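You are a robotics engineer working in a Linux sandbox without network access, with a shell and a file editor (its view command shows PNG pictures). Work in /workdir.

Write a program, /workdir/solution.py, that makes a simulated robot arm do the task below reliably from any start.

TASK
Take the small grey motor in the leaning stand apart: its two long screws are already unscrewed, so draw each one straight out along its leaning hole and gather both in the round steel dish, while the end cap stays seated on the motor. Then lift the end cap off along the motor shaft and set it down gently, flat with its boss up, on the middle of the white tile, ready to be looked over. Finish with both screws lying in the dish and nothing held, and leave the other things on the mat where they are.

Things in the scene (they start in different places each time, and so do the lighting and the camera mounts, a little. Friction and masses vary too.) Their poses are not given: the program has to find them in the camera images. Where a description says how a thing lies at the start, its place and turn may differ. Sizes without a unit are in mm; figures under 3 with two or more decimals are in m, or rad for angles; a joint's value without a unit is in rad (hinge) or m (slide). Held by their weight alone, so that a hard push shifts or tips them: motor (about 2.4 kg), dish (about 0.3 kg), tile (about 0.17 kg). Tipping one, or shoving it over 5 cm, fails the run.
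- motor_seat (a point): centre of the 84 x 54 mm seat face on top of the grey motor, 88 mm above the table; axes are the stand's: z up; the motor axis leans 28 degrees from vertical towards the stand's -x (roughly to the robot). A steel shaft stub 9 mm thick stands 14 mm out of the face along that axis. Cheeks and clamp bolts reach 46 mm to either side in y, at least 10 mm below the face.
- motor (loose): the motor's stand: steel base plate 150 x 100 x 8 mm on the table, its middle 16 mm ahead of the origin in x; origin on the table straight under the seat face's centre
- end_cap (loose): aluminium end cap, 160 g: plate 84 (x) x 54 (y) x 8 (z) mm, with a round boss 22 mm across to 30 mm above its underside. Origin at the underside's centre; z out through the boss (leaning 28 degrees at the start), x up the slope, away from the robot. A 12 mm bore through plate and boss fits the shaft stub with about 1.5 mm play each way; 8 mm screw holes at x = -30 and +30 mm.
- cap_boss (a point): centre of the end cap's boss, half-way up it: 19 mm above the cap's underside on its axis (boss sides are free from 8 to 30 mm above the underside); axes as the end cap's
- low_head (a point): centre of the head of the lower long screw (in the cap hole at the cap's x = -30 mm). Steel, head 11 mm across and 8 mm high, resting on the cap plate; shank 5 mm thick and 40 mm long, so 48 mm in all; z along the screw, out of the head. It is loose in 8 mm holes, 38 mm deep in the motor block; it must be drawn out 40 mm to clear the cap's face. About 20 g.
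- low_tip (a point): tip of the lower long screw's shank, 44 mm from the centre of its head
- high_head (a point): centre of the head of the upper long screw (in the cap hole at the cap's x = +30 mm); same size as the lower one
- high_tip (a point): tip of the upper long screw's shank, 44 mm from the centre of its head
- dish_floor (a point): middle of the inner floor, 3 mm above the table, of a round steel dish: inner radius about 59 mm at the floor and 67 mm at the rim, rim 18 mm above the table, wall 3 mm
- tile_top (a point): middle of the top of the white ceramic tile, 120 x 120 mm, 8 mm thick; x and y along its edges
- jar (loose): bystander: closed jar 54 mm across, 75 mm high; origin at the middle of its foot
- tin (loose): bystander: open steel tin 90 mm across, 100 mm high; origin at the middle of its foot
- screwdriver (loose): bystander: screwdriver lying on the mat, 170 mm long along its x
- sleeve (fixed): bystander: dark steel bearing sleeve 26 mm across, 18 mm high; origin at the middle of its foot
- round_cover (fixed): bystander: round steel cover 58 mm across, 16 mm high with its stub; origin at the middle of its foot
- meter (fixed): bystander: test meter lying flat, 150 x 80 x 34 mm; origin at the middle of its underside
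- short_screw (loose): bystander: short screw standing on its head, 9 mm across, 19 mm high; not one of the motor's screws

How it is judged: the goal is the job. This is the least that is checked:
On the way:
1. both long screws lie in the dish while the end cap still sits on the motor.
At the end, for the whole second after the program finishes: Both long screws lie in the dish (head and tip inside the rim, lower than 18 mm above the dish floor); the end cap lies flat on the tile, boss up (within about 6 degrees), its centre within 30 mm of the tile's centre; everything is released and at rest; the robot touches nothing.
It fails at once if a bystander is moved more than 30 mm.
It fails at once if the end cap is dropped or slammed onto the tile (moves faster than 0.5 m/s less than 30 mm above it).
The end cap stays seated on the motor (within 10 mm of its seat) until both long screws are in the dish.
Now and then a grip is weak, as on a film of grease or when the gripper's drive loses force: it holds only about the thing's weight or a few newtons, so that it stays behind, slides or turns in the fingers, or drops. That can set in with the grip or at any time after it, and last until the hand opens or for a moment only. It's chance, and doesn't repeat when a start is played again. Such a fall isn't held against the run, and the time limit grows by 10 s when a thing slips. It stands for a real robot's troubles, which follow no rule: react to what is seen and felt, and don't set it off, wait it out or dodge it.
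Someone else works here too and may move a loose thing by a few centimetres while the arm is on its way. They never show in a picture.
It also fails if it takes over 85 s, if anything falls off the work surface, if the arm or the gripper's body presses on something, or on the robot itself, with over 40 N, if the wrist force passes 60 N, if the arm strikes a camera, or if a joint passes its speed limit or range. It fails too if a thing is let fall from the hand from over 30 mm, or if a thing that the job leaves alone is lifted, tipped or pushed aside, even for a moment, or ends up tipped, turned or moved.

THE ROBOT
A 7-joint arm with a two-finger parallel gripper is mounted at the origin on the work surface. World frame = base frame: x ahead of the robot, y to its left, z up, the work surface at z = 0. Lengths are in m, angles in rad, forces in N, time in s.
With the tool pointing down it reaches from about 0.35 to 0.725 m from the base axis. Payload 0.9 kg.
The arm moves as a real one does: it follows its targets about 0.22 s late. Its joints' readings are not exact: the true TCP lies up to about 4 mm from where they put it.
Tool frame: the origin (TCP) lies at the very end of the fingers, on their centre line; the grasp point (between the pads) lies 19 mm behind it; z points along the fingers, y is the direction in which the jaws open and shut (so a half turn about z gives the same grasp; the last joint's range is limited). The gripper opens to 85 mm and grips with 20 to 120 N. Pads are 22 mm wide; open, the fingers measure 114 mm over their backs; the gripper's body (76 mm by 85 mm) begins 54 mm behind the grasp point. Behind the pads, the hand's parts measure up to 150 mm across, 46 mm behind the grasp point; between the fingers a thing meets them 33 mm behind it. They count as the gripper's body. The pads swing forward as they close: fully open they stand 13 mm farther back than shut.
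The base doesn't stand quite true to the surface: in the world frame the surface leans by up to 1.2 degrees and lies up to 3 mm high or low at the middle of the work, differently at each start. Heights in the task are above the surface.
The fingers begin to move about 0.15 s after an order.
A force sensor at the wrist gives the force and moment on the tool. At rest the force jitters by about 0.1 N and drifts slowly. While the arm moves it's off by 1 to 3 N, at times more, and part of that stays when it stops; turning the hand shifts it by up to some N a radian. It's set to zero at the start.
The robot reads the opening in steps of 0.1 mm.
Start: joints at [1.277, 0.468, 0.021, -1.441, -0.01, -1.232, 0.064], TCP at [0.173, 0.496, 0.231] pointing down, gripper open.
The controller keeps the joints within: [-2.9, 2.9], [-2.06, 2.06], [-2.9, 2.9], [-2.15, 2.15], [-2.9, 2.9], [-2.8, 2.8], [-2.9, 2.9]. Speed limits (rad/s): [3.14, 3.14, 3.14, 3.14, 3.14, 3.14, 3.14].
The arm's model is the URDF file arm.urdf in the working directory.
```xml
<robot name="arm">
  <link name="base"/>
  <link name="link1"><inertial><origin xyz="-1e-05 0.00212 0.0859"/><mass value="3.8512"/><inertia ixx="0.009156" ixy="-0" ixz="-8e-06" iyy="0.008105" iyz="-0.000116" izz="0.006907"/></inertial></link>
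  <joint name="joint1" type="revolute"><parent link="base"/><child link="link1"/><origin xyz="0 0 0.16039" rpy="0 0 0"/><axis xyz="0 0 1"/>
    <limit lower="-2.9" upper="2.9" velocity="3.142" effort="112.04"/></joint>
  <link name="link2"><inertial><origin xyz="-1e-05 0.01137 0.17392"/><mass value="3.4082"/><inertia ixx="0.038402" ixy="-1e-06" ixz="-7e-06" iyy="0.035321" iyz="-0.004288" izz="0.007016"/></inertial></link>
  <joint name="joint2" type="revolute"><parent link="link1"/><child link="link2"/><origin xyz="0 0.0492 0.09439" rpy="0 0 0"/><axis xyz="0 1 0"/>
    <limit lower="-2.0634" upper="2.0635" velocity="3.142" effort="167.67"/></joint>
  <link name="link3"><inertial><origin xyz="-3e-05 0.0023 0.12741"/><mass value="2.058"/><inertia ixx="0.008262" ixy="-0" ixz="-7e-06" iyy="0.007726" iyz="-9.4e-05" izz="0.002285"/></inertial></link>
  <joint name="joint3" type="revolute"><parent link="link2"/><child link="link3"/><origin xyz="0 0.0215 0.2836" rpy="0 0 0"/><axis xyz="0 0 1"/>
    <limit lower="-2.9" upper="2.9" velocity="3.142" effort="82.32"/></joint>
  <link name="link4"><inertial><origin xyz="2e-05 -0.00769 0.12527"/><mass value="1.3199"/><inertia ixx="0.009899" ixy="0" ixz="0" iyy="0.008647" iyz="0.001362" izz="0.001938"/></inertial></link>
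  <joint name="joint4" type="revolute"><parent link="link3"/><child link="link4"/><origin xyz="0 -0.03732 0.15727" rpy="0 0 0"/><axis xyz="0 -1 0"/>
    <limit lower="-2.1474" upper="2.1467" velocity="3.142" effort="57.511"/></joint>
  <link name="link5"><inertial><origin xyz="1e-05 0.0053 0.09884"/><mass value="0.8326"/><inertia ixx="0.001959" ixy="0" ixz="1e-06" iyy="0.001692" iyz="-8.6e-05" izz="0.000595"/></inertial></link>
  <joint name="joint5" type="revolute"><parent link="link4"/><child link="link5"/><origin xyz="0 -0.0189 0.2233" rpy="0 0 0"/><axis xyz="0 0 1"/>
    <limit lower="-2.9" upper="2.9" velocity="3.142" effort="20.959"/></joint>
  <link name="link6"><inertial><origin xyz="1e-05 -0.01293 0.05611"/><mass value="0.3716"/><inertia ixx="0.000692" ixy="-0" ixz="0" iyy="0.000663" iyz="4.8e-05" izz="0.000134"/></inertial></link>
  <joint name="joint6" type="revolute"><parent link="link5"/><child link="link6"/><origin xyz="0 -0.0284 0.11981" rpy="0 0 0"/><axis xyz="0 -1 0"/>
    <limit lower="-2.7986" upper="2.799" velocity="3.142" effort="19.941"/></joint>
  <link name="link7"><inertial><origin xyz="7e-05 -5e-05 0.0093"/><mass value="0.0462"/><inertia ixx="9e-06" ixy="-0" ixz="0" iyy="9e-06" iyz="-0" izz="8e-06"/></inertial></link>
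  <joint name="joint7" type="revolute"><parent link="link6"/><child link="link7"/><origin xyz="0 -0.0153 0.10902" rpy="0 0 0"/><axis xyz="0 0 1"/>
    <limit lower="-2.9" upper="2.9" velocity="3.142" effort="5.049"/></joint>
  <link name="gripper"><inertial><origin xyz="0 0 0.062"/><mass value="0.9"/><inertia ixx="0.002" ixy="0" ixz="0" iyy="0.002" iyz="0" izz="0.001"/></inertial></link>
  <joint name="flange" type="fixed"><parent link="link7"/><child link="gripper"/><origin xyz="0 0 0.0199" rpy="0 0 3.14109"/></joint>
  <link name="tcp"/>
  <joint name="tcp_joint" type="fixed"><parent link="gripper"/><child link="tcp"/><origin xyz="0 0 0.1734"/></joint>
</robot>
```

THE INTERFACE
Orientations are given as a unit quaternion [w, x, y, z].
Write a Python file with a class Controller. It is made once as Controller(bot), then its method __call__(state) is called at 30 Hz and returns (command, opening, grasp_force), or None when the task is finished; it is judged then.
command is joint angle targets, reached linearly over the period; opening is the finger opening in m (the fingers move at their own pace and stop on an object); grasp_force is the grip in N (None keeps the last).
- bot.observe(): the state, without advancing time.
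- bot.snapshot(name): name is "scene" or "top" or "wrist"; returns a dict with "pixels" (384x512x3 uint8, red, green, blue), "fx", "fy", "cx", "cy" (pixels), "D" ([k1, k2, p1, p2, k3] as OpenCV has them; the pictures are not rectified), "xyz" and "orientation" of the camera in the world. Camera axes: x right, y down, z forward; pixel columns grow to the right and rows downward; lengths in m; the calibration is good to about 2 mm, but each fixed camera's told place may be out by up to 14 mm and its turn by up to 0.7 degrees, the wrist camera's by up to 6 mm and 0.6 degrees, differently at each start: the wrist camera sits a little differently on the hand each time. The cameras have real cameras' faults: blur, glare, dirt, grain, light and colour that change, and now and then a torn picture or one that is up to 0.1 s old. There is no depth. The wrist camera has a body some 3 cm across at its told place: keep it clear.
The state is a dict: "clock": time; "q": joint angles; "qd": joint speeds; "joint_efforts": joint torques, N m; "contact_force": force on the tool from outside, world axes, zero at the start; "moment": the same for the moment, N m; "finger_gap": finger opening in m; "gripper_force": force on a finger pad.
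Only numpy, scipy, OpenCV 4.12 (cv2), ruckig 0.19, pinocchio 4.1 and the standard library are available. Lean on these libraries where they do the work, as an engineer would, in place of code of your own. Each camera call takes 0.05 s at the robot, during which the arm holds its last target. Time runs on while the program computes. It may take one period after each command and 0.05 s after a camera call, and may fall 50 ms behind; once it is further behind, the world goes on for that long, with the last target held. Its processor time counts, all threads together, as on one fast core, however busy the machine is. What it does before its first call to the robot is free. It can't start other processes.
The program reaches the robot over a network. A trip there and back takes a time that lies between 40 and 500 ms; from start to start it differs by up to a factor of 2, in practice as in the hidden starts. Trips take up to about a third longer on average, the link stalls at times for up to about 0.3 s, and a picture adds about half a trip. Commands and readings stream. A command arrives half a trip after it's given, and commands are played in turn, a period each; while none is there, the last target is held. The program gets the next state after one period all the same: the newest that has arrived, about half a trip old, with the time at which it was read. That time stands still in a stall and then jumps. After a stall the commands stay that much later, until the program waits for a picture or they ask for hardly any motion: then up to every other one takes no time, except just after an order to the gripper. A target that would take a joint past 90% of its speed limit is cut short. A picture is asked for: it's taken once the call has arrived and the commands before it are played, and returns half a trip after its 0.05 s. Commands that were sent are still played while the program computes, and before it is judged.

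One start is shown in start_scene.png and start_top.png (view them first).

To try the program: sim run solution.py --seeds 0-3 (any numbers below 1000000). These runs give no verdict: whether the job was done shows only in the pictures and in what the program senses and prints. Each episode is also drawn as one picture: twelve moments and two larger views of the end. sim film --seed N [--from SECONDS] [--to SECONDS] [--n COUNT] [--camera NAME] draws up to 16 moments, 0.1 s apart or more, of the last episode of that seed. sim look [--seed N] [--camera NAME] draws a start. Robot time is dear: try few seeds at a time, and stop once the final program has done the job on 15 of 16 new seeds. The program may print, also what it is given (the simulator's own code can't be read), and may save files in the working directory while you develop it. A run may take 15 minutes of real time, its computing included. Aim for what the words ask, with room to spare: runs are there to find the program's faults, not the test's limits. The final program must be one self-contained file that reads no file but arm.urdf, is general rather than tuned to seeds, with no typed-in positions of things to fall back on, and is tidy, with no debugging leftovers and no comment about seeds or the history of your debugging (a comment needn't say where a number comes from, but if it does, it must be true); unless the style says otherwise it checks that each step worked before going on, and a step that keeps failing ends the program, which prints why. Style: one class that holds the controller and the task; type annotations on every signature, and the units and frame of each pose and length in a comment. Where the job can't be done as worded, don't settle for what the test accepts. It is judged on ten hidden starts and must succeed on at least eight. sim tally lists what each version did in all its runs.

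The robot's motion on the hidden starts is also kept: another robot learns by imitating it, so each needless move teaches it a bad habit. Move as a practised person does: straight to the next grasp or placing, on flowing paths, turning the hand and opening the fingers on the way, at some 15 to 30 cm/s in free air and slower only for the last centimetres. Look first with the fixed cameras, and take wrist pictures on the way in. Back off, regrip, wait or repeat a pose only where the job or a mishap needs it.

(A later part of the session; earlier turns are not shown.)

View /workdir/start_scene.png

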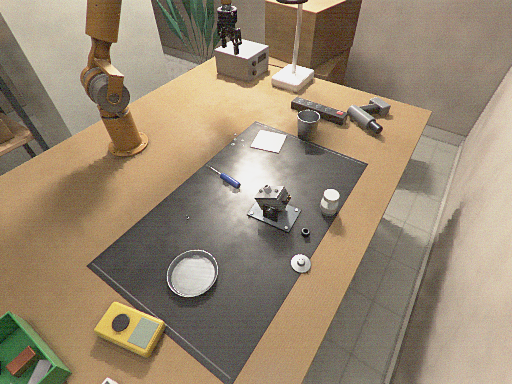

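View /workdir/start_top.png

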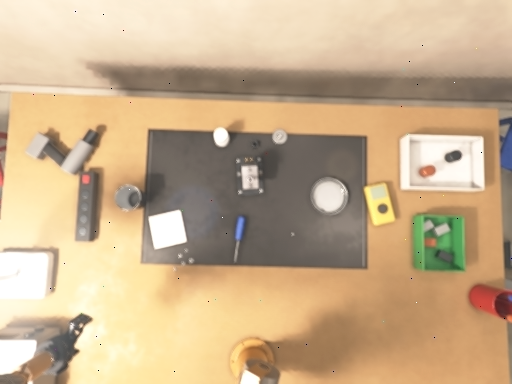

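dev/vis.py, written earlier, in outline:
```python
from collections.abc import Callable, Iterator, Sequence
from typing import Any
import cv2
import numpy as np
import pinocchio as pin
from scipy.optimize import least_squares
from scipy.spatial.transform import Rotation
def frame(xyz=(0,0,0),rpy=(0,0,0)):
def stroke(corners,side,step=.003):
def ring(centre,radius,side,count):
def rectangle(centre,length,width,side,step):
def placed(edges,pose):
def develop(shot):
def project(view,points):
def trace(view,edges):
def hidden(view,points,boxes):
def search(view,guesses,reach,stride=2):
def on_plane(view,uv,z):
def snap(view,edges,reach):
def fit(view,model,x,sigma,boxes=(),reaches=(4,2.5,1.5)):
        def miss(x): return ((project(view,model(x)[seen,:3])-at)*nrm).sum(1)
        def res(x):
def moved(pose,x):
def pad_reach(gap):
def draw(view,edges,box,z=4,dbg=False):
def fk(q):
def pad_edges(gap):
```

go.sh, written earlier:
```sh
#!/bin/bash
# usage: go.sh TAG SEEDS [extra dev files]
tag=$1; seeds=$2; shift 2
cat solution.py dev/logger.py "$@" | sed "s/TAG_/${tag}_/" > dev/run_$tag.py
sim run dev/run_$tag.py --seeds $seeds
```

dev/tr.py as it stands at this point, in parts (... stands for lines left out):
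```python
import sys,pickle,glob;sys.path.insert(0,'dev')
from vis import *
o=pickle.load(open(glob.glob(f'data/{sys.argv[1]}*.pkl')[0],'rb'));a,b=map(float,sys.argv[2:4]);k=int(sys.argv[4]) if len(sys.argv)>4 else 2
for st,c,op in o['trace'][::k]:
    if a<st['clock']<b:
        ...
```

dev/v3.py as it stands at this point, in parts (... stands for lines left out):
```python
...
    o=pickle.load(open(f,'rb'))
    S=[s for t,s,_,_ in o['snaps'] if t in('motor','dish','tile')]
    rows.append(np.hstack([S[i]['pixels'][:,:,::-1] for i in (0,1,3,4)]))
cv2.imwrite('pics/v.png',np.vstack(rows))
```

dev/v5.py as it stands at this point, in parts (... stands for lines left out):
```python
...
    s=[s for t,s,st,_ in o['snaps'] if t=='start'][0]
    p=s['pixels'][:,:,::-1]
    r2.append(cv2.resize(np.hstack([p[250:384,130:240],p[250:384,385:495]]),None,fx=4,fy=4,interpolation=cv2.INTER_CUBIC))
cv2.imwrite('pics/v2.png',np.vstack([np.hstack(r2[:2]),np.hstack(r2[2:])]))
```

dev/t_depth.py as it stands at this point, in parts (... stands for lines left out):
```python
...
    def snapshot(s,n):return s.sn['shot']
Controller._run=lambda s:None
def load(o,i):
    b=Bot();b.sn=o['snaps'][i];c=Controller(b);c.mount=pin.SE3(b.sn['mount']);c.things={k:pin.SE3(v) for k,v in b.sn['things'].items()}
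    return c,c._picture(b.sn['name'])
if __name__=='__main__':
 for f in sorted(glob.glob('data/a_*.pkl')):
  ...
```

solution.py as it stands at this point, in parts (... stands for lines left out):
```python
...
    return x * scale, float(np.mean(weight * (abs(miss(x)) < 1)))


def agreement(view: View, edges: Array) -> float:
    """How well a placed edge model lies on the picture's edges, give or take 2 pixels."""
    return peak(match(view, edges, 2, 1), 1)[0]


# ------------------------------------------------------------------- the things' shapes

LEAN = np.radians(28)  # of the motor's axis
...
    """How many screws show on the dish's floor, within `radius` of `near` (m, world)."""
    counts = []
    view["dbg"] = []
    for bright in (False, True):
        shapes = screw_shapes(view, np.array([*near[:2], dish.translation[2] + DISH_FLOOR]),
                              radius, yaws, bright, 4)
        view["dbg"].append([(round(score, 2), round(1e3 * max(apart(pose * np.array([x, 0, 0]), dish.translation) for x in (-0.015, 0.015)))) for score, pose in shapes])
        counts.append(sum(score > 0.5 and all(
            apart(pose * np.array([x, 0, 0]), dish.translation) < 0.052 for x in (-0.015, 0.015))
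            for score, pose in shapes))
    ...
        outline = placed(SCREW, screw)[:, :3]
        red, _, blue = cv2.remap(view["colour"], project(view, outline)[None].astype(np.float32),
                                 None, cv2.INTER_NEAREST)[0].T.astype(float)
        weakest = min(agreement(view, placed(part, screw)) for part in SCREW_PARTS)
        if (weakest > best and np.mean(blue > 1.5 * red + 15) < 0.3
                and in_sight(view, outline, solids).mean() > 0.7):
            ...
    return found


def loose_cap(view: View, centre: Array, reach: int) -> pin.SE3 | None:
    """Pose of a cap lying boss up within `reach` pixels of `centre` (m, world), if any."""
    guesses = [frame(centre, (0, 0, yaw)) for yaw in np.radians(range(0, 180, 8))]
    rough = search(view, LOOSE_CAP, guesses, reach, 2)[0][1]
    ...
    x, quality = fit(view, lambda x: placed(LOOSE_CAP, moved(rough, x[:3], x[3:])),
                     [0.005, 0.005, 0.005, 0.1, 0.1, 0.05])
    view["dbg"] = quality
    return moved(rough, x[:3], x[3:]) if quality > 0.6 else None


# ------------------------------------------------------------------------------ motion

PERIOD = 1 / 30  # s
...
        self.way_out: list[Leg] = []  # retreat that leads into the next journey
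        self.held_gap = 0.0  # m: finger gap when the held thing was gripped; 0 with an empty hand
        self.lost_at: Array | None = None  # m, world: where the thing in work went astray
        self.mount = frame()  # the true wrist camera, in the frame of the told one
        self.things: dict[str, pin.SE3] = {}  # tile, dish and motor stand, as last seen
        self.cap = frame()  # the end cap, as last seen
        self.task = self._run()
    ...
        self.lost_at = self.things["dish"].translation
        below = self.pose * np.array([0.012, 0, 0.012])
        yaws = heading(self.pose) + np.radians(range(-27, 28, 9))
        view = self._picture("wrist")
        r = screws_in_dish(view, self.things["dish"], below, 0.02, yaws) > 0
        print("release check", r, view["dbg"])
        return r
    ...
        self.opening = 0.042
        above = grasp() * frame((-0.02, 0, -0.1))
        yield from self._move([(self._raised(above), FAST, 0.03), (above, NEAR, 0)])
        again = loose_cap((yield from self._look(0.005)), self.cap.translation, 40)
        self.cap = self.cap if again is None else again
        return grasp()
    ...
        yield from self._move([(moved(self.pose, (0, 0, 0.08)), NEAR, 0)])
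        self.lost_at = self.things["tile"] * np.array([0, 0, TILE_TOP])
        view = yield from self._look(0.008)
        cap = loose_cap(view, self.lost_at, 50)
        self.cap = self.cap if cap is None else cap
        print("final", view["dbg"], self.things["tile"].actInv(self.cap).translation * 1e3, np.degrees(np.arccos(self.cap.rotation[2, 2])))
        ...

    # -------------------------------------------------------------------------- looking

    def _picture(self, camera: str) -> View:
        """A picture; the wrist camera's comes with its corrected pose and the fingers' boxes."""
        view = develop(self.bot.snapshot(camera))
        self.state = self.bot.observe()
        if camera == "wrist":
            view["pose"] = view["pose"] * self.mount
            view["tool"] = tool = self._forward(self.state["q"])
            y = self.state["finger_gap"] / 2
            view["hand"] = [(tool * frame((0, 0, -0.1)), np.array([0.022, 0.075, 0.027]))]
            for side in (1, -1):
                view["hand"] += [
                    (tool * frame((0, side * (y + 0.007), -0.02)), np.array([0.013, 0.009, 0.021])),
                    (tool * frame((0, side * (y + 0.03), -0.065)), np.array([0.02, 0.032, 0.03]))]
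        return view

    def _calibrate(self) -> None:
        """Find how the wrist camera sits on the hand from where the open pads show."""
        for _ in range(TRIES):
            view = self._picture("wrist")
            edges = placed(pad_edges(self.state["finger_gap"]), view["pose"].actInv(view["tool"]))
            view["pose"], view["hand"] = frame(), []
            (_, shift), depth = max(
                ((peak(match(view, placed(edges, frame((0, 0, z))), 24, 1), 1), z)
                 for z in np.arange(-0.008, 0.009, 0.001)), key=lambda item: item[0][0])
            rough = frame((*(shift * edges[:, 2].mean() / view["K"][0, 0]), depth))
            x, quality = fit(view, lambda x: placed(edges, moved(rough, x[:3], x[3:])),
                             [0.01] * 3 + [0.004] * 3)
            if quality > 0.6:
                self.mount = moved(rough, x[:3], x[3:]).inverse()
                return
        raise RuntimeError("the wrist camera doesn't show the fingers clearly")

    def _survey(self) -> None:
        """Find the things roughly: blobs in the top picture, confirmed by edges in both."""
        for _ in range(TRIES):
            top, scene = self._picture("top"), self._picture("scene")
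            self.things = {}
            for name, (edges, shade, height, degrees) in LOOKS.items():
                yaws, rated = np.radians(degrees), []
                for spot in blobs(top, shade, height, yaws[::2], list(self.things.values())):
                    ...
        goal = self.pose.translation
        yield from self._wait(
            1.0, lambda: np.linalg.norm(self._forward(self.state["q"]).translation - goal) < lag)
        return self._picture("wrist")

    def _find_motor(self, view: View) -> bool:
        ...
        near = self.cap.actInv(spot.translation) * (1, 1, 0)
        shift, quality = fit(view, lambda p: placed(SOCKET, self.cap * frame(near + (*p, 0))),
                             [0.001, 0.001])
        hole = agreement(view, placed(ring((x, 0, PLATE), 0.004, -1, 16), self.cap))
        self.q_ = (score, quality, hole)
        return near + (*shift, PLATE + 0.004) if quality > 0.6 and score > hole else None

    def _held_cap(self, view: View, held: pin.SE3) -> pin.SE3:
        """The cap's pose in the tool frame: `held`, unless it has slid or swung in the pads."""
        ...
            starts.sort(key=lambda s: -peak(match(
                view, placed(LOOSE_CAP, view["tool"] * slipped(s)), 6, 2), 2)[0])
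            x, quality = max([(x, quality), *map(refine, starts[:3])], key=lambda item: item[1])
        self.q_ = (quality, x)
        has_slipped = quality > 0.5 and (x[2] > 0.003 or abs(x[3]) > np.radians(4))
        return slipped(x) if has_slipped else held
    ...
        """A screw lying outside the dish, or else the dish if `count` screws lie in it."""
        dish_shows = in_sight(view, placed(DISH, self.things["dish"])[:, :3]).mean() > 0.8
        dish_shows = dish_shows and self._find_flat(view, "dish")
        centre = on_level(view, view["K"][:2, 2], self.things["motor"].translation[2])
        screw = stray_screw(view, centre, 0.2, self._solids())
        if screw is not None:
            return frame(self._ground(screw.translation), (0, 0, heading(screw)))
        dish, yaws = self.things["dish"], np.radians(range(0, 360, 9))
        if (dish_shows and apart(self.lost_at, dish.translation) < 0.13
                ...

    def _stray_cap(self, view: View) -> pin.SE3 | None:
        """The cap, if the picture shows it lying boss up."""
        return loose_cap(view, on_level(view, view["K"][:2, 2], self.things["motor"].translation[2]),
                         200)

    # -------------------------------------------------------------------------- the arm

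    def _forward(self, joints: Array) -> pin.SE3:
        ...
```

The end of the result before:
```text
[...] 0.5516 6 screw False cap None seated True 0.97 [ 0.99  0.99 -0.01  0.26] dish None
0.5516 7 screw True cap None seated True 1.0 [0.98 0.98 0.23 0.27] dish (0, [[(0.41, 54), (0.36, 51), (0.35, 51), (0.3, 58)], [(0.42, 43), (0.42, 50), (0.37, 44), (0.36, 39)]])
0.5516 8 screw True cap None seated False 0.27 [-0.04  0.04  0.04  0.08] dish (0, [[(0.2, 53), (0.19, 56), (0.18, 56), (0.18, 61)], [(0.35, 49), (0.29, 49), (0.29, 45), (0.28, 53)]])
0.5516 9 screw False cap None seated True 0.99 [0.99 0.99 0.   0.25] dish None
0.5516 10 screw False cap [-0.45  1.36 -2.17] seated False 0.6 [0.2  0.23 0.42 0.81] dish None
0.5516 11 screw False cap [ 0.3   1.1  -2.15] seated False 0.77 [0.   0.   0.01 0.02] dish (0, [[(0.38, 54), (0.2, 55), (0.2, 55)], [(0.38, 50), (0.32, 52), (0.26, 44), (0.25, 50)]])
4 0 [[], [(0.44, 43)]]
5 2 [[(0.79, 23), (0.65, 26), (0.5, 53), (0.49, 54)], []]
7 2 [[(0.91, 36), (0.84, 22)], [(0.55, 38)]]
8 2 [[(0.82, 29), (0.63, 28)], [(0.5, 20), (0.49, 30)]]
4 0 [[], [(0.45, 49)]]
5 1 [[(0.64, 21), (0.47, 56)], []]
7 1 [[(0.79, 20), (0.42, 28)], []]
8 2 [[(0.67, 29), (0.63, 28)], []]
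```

```bash
cd /workdir; python - <<'E'
s=open('solution.py').read()
def rep(a,b,new):
    global s
    i=s.index(a);j=s.index(b,i);s=s[:i]+new+s[j:]
def sub(a,b):
    global s
    assert a in s,a
    s=s.replace(a,b)
rep('        self.b_ =','        if found:','''        found = quality > 0.6 and agreement(view, placed(BORE, poses(x)[1]), 1) > 0.7
''')
rep('def agreement','# ------------------------------------------------------------------- the things','''def agreement(view: View, edges: Array, reach: int) -> float:
    """How well a placed edge model lies on the picture's edges, give or take `reach` pixels."""
    return float(match(view, edges, reach, 1).max())


''')
sub('agreement(view, placed(part, screw))','agreement(view, placed(part, screw), 2)')
sub('-1, 16), self.cap))','-1, 16), self.cap), 2)')
sub('for bright in (False, True):\n        shapes','for bright, enough in ((False, 0.5), (True, 0.65)):\n        shapes')
sub('sum(score > 0.5 and all(','sum(score > enough and all(')
sub('''        self.q_ = (score, quality, hole)
''','''        self.q_ = (score, quality, hole)
        print("socket", np.round(self.q_, 2), np.round((near + (*shift, 0)) * 1e3, 1))
''')
sub("self.q_ = (quality, x)","self.q_ = np.round(np.r_[quality, x[:3] * 1e3, np.degrees(x[3:])], 2)")
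open('solution.py','w').write(s)
E
dev/go.sh b 10-13
```

```text
seed 10: ran (32.87 s, 0.67 s of it while the program computed)
  peaks (forces smoothed over 0.04 s; joint_speed as a share of its limit): {'wrist_N': 13.72, 'joint_speed': 0.24}
  printed:
    4.3 motor True 0.97 [661.7 -29.   87.8] [  0.2   0.5 -17.5]
    socket [0.99 1.   0.1 ] [-30.2  -0.1   0. ]
    9.0 dish True 0.84 [ 614.3 -337.5   -4.7]
    release check True [[(0.76, 19), (0.71, 24), (0.48, 19)], [(0.55, 27), (0.48, 31), (0.48, 19), (0.47, 35)]]
    13.8 motor True 0.99 [661.7 -29.   88.2] [  0.2   0.6 -17.5]
    socket [0.98 1.   0.43] [29.9 -0.2  0. ]
    18.2 dish True 0.71 [ 614.3 -337.7   -4.9]
    release check True [[(0.75, 24), (0.71, 22), (0.42, 33)], [(0.55, 24), (0.5, 36), (0.49, 28)]]
    23.1 motor True 0.99 [661.7 -29.   88.3] [  0.2   0.6 -17.5]
    27.5 tile True 1.0 [619.5 268.7   1.2]
    tile touch 3.2794429708459525 [ 0.7   0.32  1.65 -0.22  0.28 -0.1 ]
    final 0.6948776992533502 [ 0.61480245 -0.15496672 10.54471606] 1.3622056781334224
    Done: both screws lie in the dish and the cap lies on the tile.
    file 0.5548_-0.0187
seed 11: ran (30.1 s, 0.66 s of it while the program computed)
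  peaks (forces smoothed over 0.04 s; joint_speed as a share of its limit): {'wrist_N': 14.93, 'joint_speed': 0.39}
  printed:
    4.0 motor True 0.99 [568.9 -59.2  83.7] [ -0.4  -0.4 -21.1]
    socket [0.98 1.   0.19] [-30.3  -0.1   0. ]
    8.0 dish True 0.75 [493.6 190.4  -7.8]
    release check True [[(0.82, 23), (0.63, 25)], [(0.77, 21)]]
    12.4 motor True 0.98 [568.9 -59.2  84.2] [ -0.6  -0.6 -21.1]
    socket [0.98 1.   0.17] [29.9 -0.2  0. ]
    16.7 dish True 0.73 [493.6 190.6  -8. ]
    release check True [[(0.79, 31), (0.65, 20), (0.37, 32), (0.32, 19)], [(0.71, 22)]]
    21.1 motor True 0.99 [568.9 -59.2  84.2] [ -0.6  -0.7 -21.1]
    25.0 tile True 1.0 [ 544.  -297.1   -3.6]
    tile touch 3.1773621207037 [ 0.64 -1.98 -0.97  2.43 -0.99  0.13]
    final 0.7020951306221992 [-1.80337401 -1.49784135  5.84948307] 3.2507703568876636
    Done: both screws lie in the dish and the cap lies on the tile.
    file 0.4931_0.0053
seed 12: ran (30.26 s, 0.87 s of it while the program computed)
  peaks (forces smoothed over 0.04 s; joint_speed as a share of its limit): {'wrist_N': 10.95, 'joint_speed': 0.27}
  printed:
    3.9 motor True 0.92 [662.5  29.4  88.5] [  0.2  -0.7 -14.2]
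    socket [0.99 1.   0.14] [-30.3  -0.2   0. ]
    8.0 dish True 0.87 [ 5.621e+02 -2.289e+02 -2.000e-01]
    release check True [[(0.85, 19), (0.71, 25), (0.32, 34)], [(0.9, 22), (0.47, 26), (0.44, 35), (0.36, 26)]]
    12.3 motor True 0.94 [662.3  29.5  88.8] [  0.2  -1.1 -14.1]
    socket [1.  1.  0.6] [30.  0.  0.]
    16.6 dish True 0.88 [ 5.622e+02 -2.288e+02 -1.000e-01]
    release check True [[(0.86, 25), (0.69, 21), (0.44, 16), (0.4, 45)], [(0.89, 22), (0.43, 38), (0.4, 27)]]
    21.1 motor True 0.93 [662.2  29.6  88.7] [  0.   -1.3 -14.1]
    25.0 tile True 1.0 [551.4 271.6  -4.5]
    tile touch 3.2043555008968907 [ 0.47  1.88 -0.02 -1.53  1.09 -0.22]
    final 0.6113391870801516 [ 1.15784133 -0.23779065  8.27078158] 1.6396856033544198
    Done: both screws lie in the dish and the cap lies on the tile.
    file 0.4993_0.0248
seed 13: ran (33.64 s, 0.84 s of it while the program computed)
  peaks (forces smoothed over 0.04 s; joint_speed as a share of its limit): {'wrist_N': 14.21, 'joint_speed': 0.29}; upsets: ['dish was moved 32 mm at 7.5 s']
  printed:
    4.0 motor True 0.93 [588.   12.   87.7] [ -0.3  -0.2 -11.8]
    socket [0.97 1.   0.03] [-30.2  -0.4   0. ]
    8.4 dish True 0.72 [ 552.3 -334.5   -3.9]
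    release check True [[(0.72, 20), (0.67, 28), (0.43, 16)], [(0.63, 22), (0.37, 29)]]
    13.4 motor True 0.92 [587.8  11.8  87.5] [ -0.1  -0.2 -11.9]
    socket [0.99 1.   0.36] [30.3 -0.   0. ]
    18.3 dish True 0.82 [ 552.2 -333.1   -3.9]
    release check True [[(0.78, 28), (0.64, 27), (0.35, 32)], [(0.71, 22), (0.32, 35)]]
    23.6 motor True 0.93 [588.   11.8  87.2] [ -0.    0.  -11.9]
    28.0 tile True 0.98 [595.  288.6   0. ]
    tile touch 2.0618598281963787 [ 0.49  0.06  0.98  0.45 -3.4   0.18]
    final 0.7546245907948808 [ 1.14726102 -0.91411817  9.32938293] 1.6928108532649948
    Done: both screws lie in the dish and the cap lies on the tile.
    file 0.5491_-0.0016
seed 10 drawn, picture: /workdir/pics/film_19_10.png
seed 11 drawn, picture: /workdir/pics/film_19_11.png
seed 12 drawn, picture: /workdir/pics/film_19_12.png
seed 13 drawn, picture: /workdir/pics/film_19_13.png
4 run
```

View /workdir/pics/film_19_11.png

```bash
cd /workdir; cat > dev/t_held.py <<'E'
import sys,time;sys.path[:0]=['.','dev']
from t_depth import *
ims=[]
for f in sorted(glob.glob(f'data/{sys.argv[1]}*.pkl')):
    o=pickle.load(open(f,'rb'))
    c,v=load(o,9);c._find_motor(v);held=c._grasp_on_cap(np.array([0,0,.012])).actInv(c.cap)
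    c,v=load(o,10);E=placed(LOOSE_CAP,v['tool']*held);a=draw(v,E[in_sight(v,E[:,:3])],(230,140,390,350),3)
    c,v=load(o,11);cap=loose_cap(v,c.things['tile']*np.array([0,0,.008]),50);E=placed(LOOSE_CAP,cap)
    ims.append(np.vstack([a,draw(v,E[in_sight(v,E[:,:3])],(220,100,380,310),3)]))
cv2.imwrite('pics/v.png',np.hstack(ims))
E
python dev/t_held.py b_
cat > dev/plot.py <<'E'
import sys,pickle,glob;sys.path.insert(0,'dev')
from vis import *
ims=[]
for f in sorted(glob.glob(f'data/{sys.argv[1]}*.pkl'))[:4]:
    o=pickle.load(open(f,'rb'));t=np.array([s['clock'] for s,_,_ in o['trace']]);P=np.array([fk(s['q']).translation for s,_,_ in o['trace']])
    F=np.array([np.linalg.norm(s['contact_force']) for s,_,_ in o['trace']]);G=np.array([s['finger_gap'] for s,_,_ in o['trace']])
    sp=np.r_[0,0,np.linalg.norm(P[2:]-P[:-2],axis=1)/np.maximum(t[2:]-t[:-2],.02)]
    im=np.full((330,1900,3),255,np.uint8)
    for y in(0,100,200,300):cv2.line(im,(0,320-y),(1900,320-y),(220,220,220))
    for x in range(0,36):cv2.line(im,(x*54,0),(x*54,330),(235,235,235));cv2.putText(im,str(x),(x*54,12),0,.4,(0,0,0))
    for y,col in((sp*1e3,(0,0,0)),(P[:,2]*1e3,(255,0,0)),(F*10,(0,0,255)),(G*1e3,(0,160,0))):
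        cv2.polylines(im,[np.c_[t*54,320-y].astype(np.int32)],False,col,1,cv2.LINE_AA)
    ims.append(im)
cv2.imwrite('pics/v2.png',np.vstack(ims))
E
python dev/plot.py b_
```

View /workdir/pics/v.png

View /workdir/pics/v2.png

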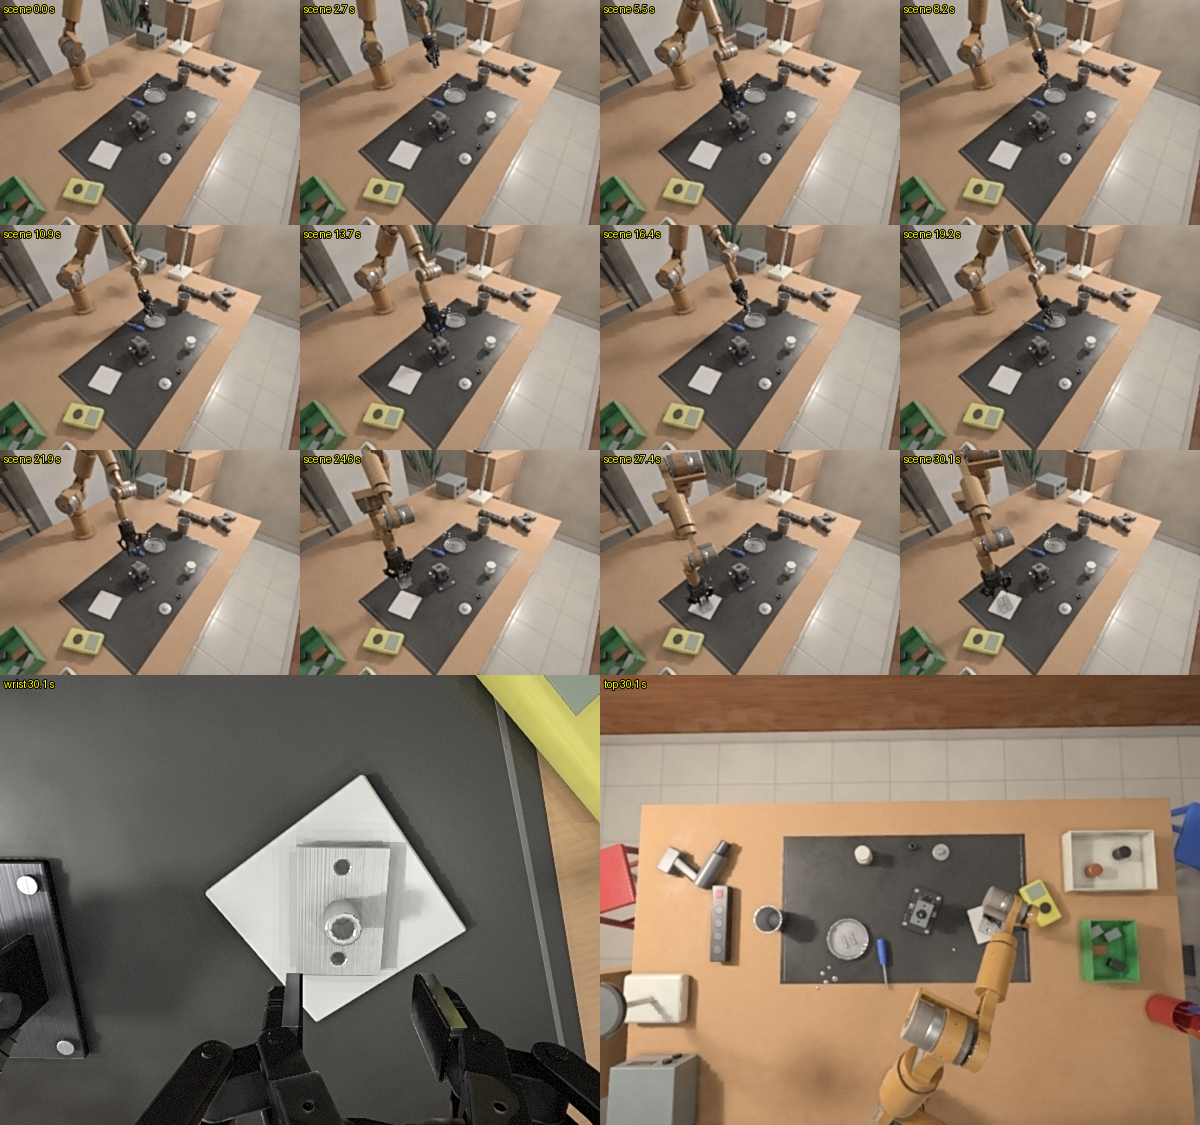

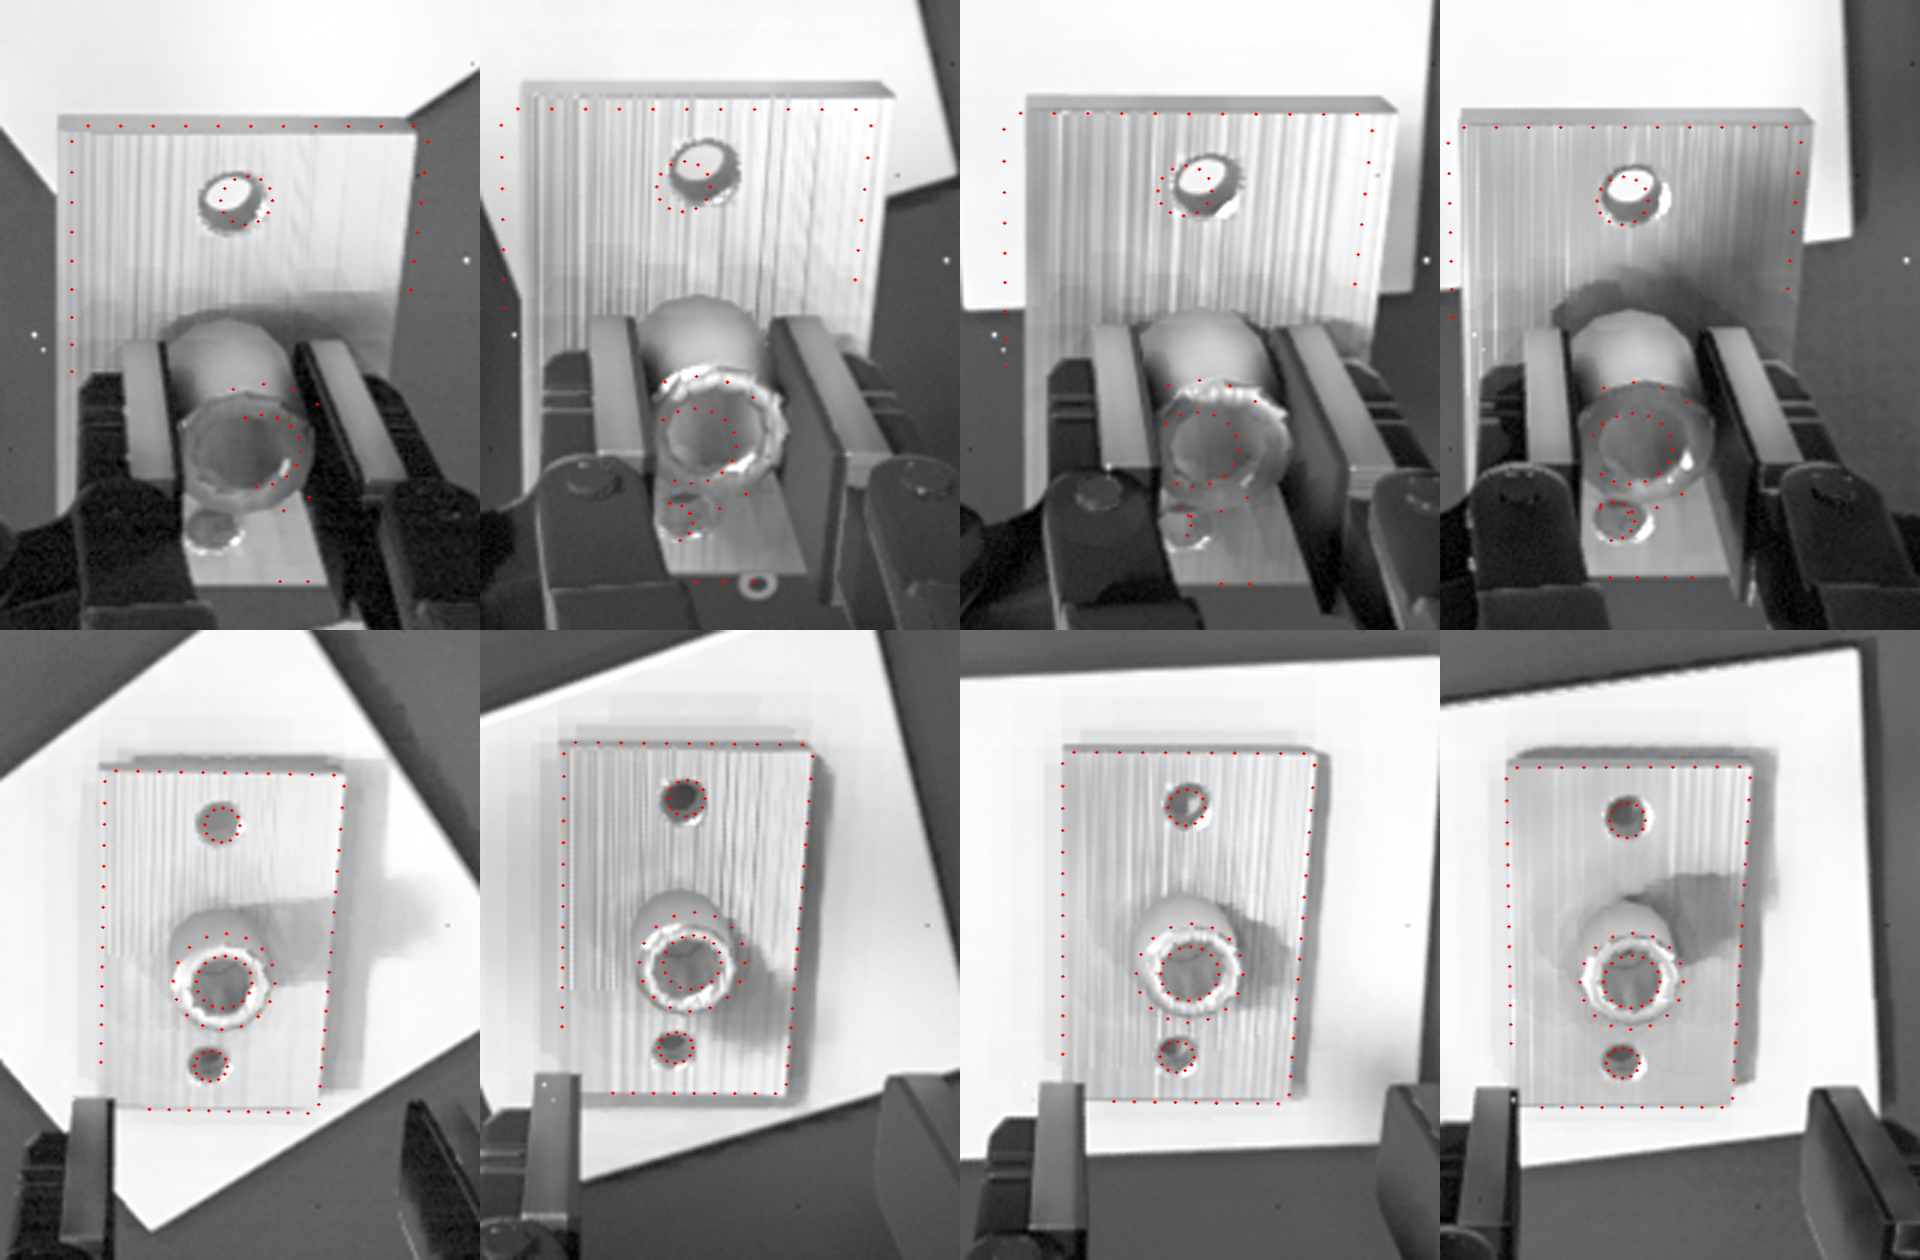

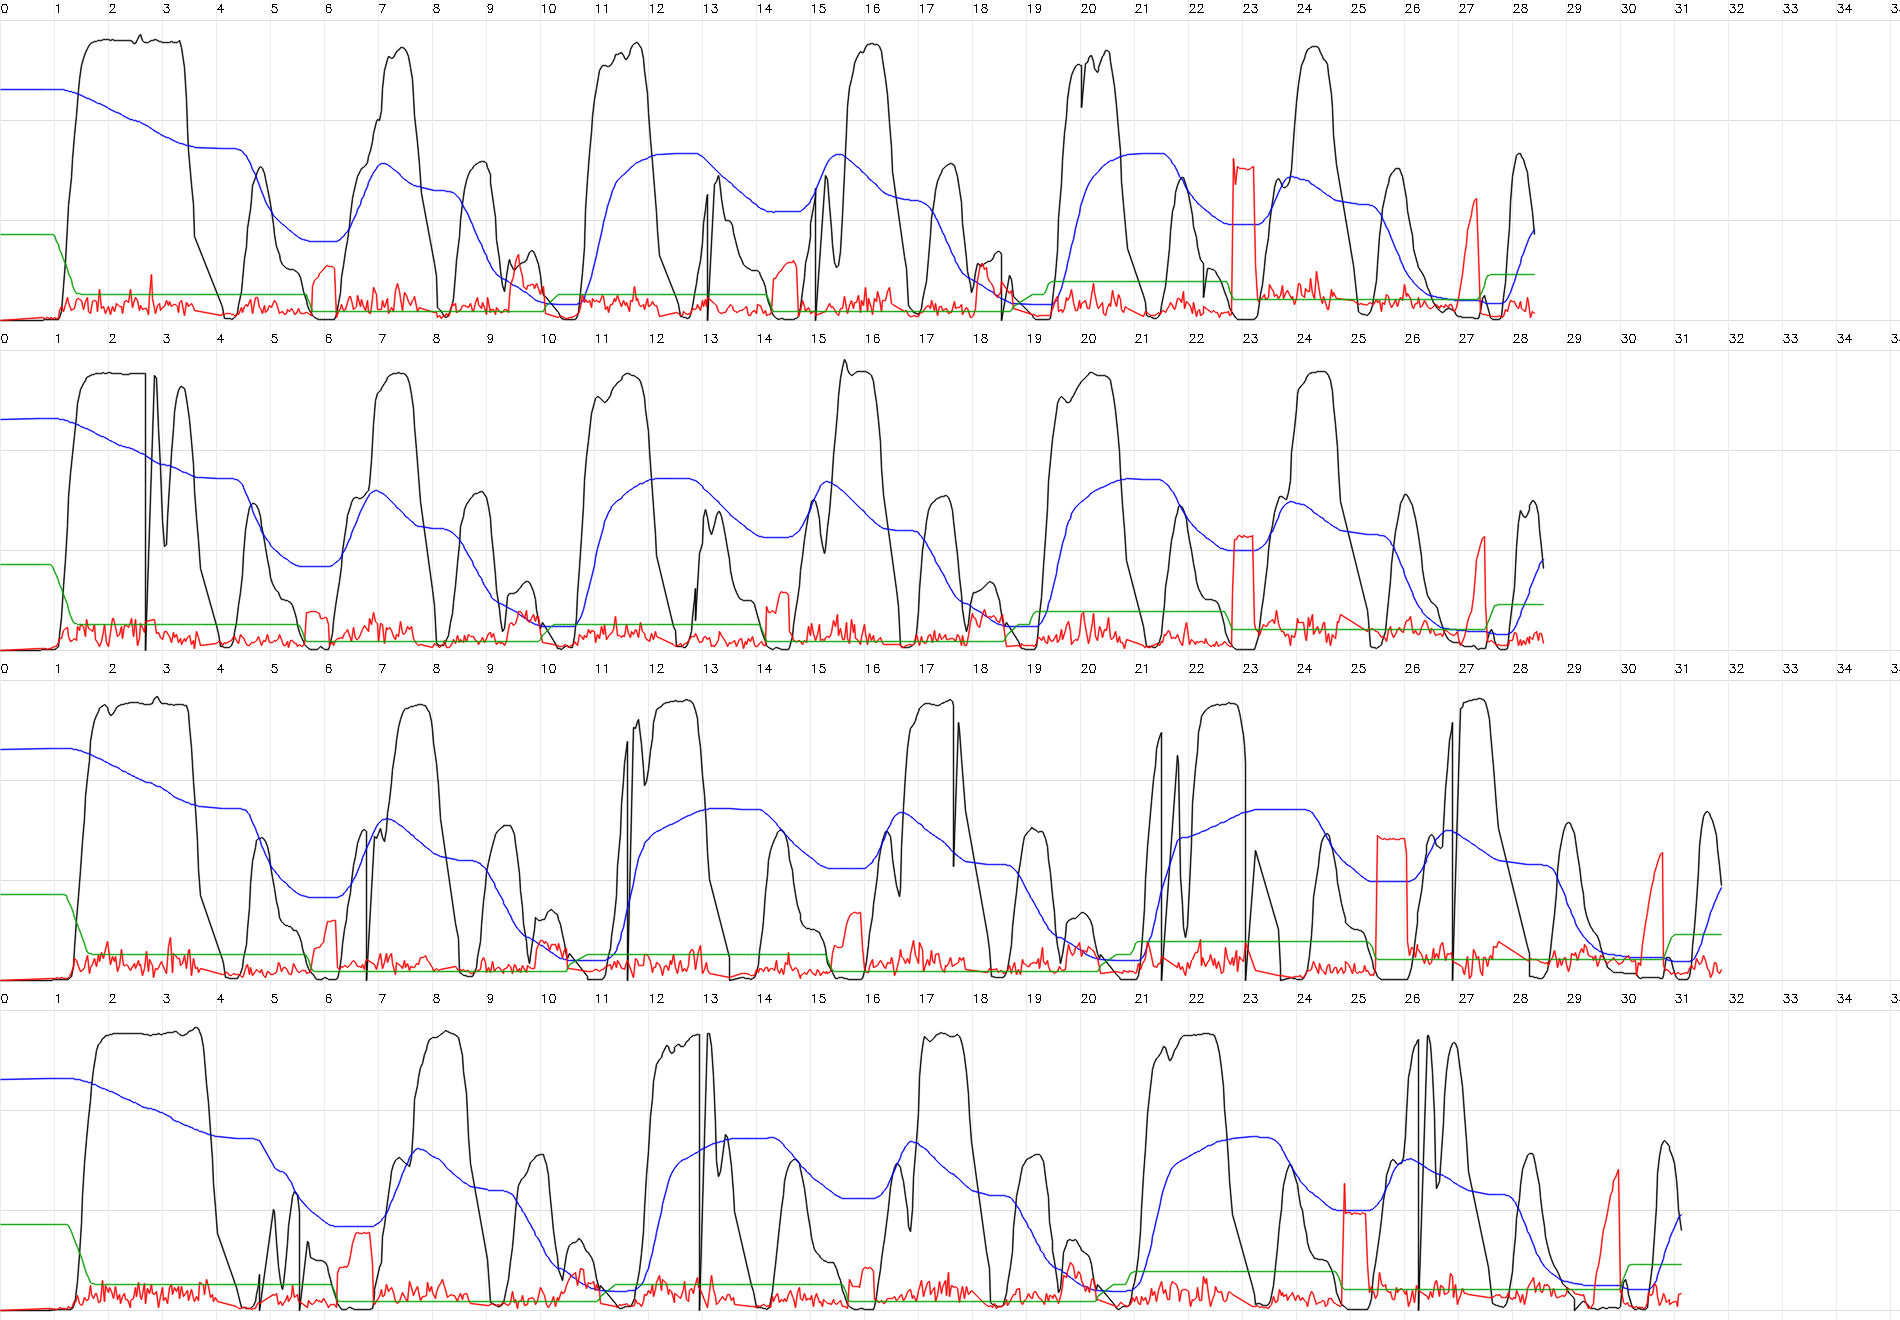

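```bash
cd /workdir; python - <<'E'
s=open('solution.py').read()
def rep(a,b,new):
    global s
    i=s.index(a);j=s.index(b,i);s=s[:i]+new+s[j:]
def sub(a,b):
    global s
    assert a in s,a
    s=s.replace(a,b)
rep('    def _picture(','    def _survey','''    def _picture(self, camera: str) -> View:
        view = develop(self.bot.snapshot(camera))
        self.state = self.bot.observe()
        return view

    def _wrist_picture(self) -> View:
        """A wrist picture with the true camera pose, the TCP pose and boxes around the hand."""
        view = self._picture("wrist")
        view["tool"] = tool = view["pose"] * self.told_mount.inverse()
        view["pose"] = tool * self.mount
        y = self.state["finger_gap"] / 2
        view["hand"] = [(tool * frame((0, 0, -0.1)), np.array([0.022, 0.075, 0.027]))]
        for side in (1, -1):
            view["hand"] += [
                (tool * frame((0, side * (y + 0.007), -0.02)), np.array([0.012, 0.008, 0.02])),
                (tool * frame((0, side * (y + 0.032), -0.065)), np.array([0.02, 0.032, 0.03]))]
        return view

    def _calibrate(self) -> None:
        """Find how the wrist camera sits on the hand from where the open pads show."""
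        for _ in range(TRIES):
            view = self._picture("wrist")
            self.told_mount = self._forward(self.state["q"]).actInv(view["pose"])
            edges = placed(pad_edges(self.state["finger_gap"]), self.told_mount.inverse())
            view["pose"] = frame()  # work in the camera's frame
            (_, shift), depth = max(
                ((peak(match(view, placed(edges, frame((0, 0, z))), 24, 1), 1), z)
                 for z in np.arange(-0.008, 0.009, 0.001)), key=lambda item: item[0][0])
            rough = frame((*(shift * edges[:, 2].mean() / view["K"][0, 0]), depth))
            x, quality = fit(view, lambda x: placed(edges, moved(rough, x[:3], x[3:])),
                             [0.01] * 3 + [0.004] * 3)
            self.q_ = quality
            if quality > 0.6:
                self.mount = self.told_mount * moved(rough, x[:3], x[3:]).inverse()
                return
        raise RuntimeError("the wrist camera doesn't show the fingers clearly")

''')
sub('''        self.mount = frame()  # the true wrist camera, in the frame of the told one
''','''        self.told_mount = self.mount = frame()  # wrist camera in the tool frame: told, and true
''')
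sub('''        view = self._picture("wrist")
        r =''','''        view = self._wrist_picture()
        r =''')
sub('        return self._picture("wrist")','        return self._wrist_picture()')
sub('def loose_cap(view: View, centre: Array, reach: int) -> pin.SE3 | None:\n    """Pose of a cap lying boss up within `reach` pixels of `centre` (m, world), if any."""','def loose_cap(view: View, centre: Array, reach: int, enough: float) -> pin.SE3 | None:\n    """Pose of a cap lying boss up within `reach` pixels of `centre` (m, world), if any.\n\n    `enough` is the share of its edges that must show.\n    """')
sub('if quality > 0.6 else None\n\n\n# ----','if quality > enough else None\n\n\n# ----')
sub('self.cap.translation, 40)','self.cap.translation, 40, 0.5)')
sub('self.lost_at, 50)','self.lost_at, 30, 0.4)')
rep('        return loose_cap(view, on_level','    # -------------------------------------------------------------------------- the arm','''        centre = on_level(view, view["K"][:2, 2], self.things["motor"].translation[2])
        return loose_cap(view, centre, 200, 0.56)

''')
open('solution.py','w').write(s)
s=open('dev/t_depth.py').read()
s=s.replace("c.mount=pin.SE3(b.sn['mount']);","c.things={};b.sn=o['snaps'][2];c._calibrate();b.sn=o['snaps'][i];").replace("c._picture(b.sn['name'])","c._wrist_picture()")
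open('dev/t_depth.py','w').write(s)
E
cat > dev/t_held2.py <<'E'
import sys,time;sys.path[:0]=['.','dev']
from t_depth import *
for f in sorted(glob.glob(f'data/{sys.argv[1]}*.pkl')):
    o=pickle.load(open(f,'rb'))
    c,v=load(o,9);c._find_motor(v);held=c._grasp_on_cap(np.array([0,0,.012])).actInv(c.cap)
    c,v=load(o,10);v['hand'].append(0);c._held_cap(v,held);print(c.q_)
    for a,z in((20,0),(-25,.005),(8,.01)):
        piv=held*np.array([0,0,.021]);wrong=frame(piv)*frame((0,0,0),(0,np.radians(a),0))*frame(-piv)*frame((0,0,-z))*held
        h=c._held_cap(v,wrong);print('   ',a,z,c.q_,'resid',np.degrees(angle(h,held)).round(1),(h.translation-held.translation)*1e3)
E
python dev/t_held2.py b_
```

```text
[ 0.68 -0.03 -0.19  0.49  0.39  0.07]
    20 0 [  0.68  -0.03  -0.19   0.49 -19.61   0.07] resid 0.4 [ 0.11 -0.19  0.49]
    -25 0.005 [ 0.65  1.16 -0.26  3.16 23.32  0.24] resid 1.7 [ 2.65 -0.26 -1.38]
    8 0.01 [ 0.68  1.17 -0.17 10.84 -7.88  0.05] resid 0.1 [-0.18 -0.17  0.94]
[ 0.6  -1.16  0.17  4.65 -2.72  0.12]
    20 0 [  0.6   -1.16   0.17   4.65 -22.72   0.12] resid 2.7 [-2.16  0.17  4.62]
    -25 0.005 [ 0.56  0.13 -0.07  8.49 18.08  0.14] resid 6.9 [-0.28 -0.08  3.8 ]
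    8 0.01 [  0.58  -0.18   0.16  15.73 -11.51  -0.31] resid 3.5 [-2.85  0.16  5.79]
[ 0.62  2.68  0.01 -1.08 -2.14  0.19]
    20 0 [  0.62   2.68   0.01  -1.08 -22.14   0.19] resid 2.2 [ 1.9  0.  -1.1]
    -25 0.005 [ 0.65  0.61 -0.03  3.25 22.93  0.26] resid 2.1 [ 1.97 -0.04 -1.3 ]
    8 0.01 [ 0.64  1.19  0.04  9.45 -7.54 -0.16] resid 0.5 [-0.03  0.04 -0.46]
[ 0.72 -0.36  0.    0.73  0.03 -0.13]
    20 0 [  0.72  -0.36   0.     0.73 -19.97  -0.13] resid 0.1 [-0.35  0.    0.73]
    -25 0.005 [ 0.7   0.79 -0.27  3.04 23.32  0.4 ] resid 1.7 [ 2.29 -0.28 -1.5 ]
    8 0.01 [ 0.73  0.92  0.05 10.97 -8.18 -0.11] resid 0.2 [-0.54  0.05  1.06]
```

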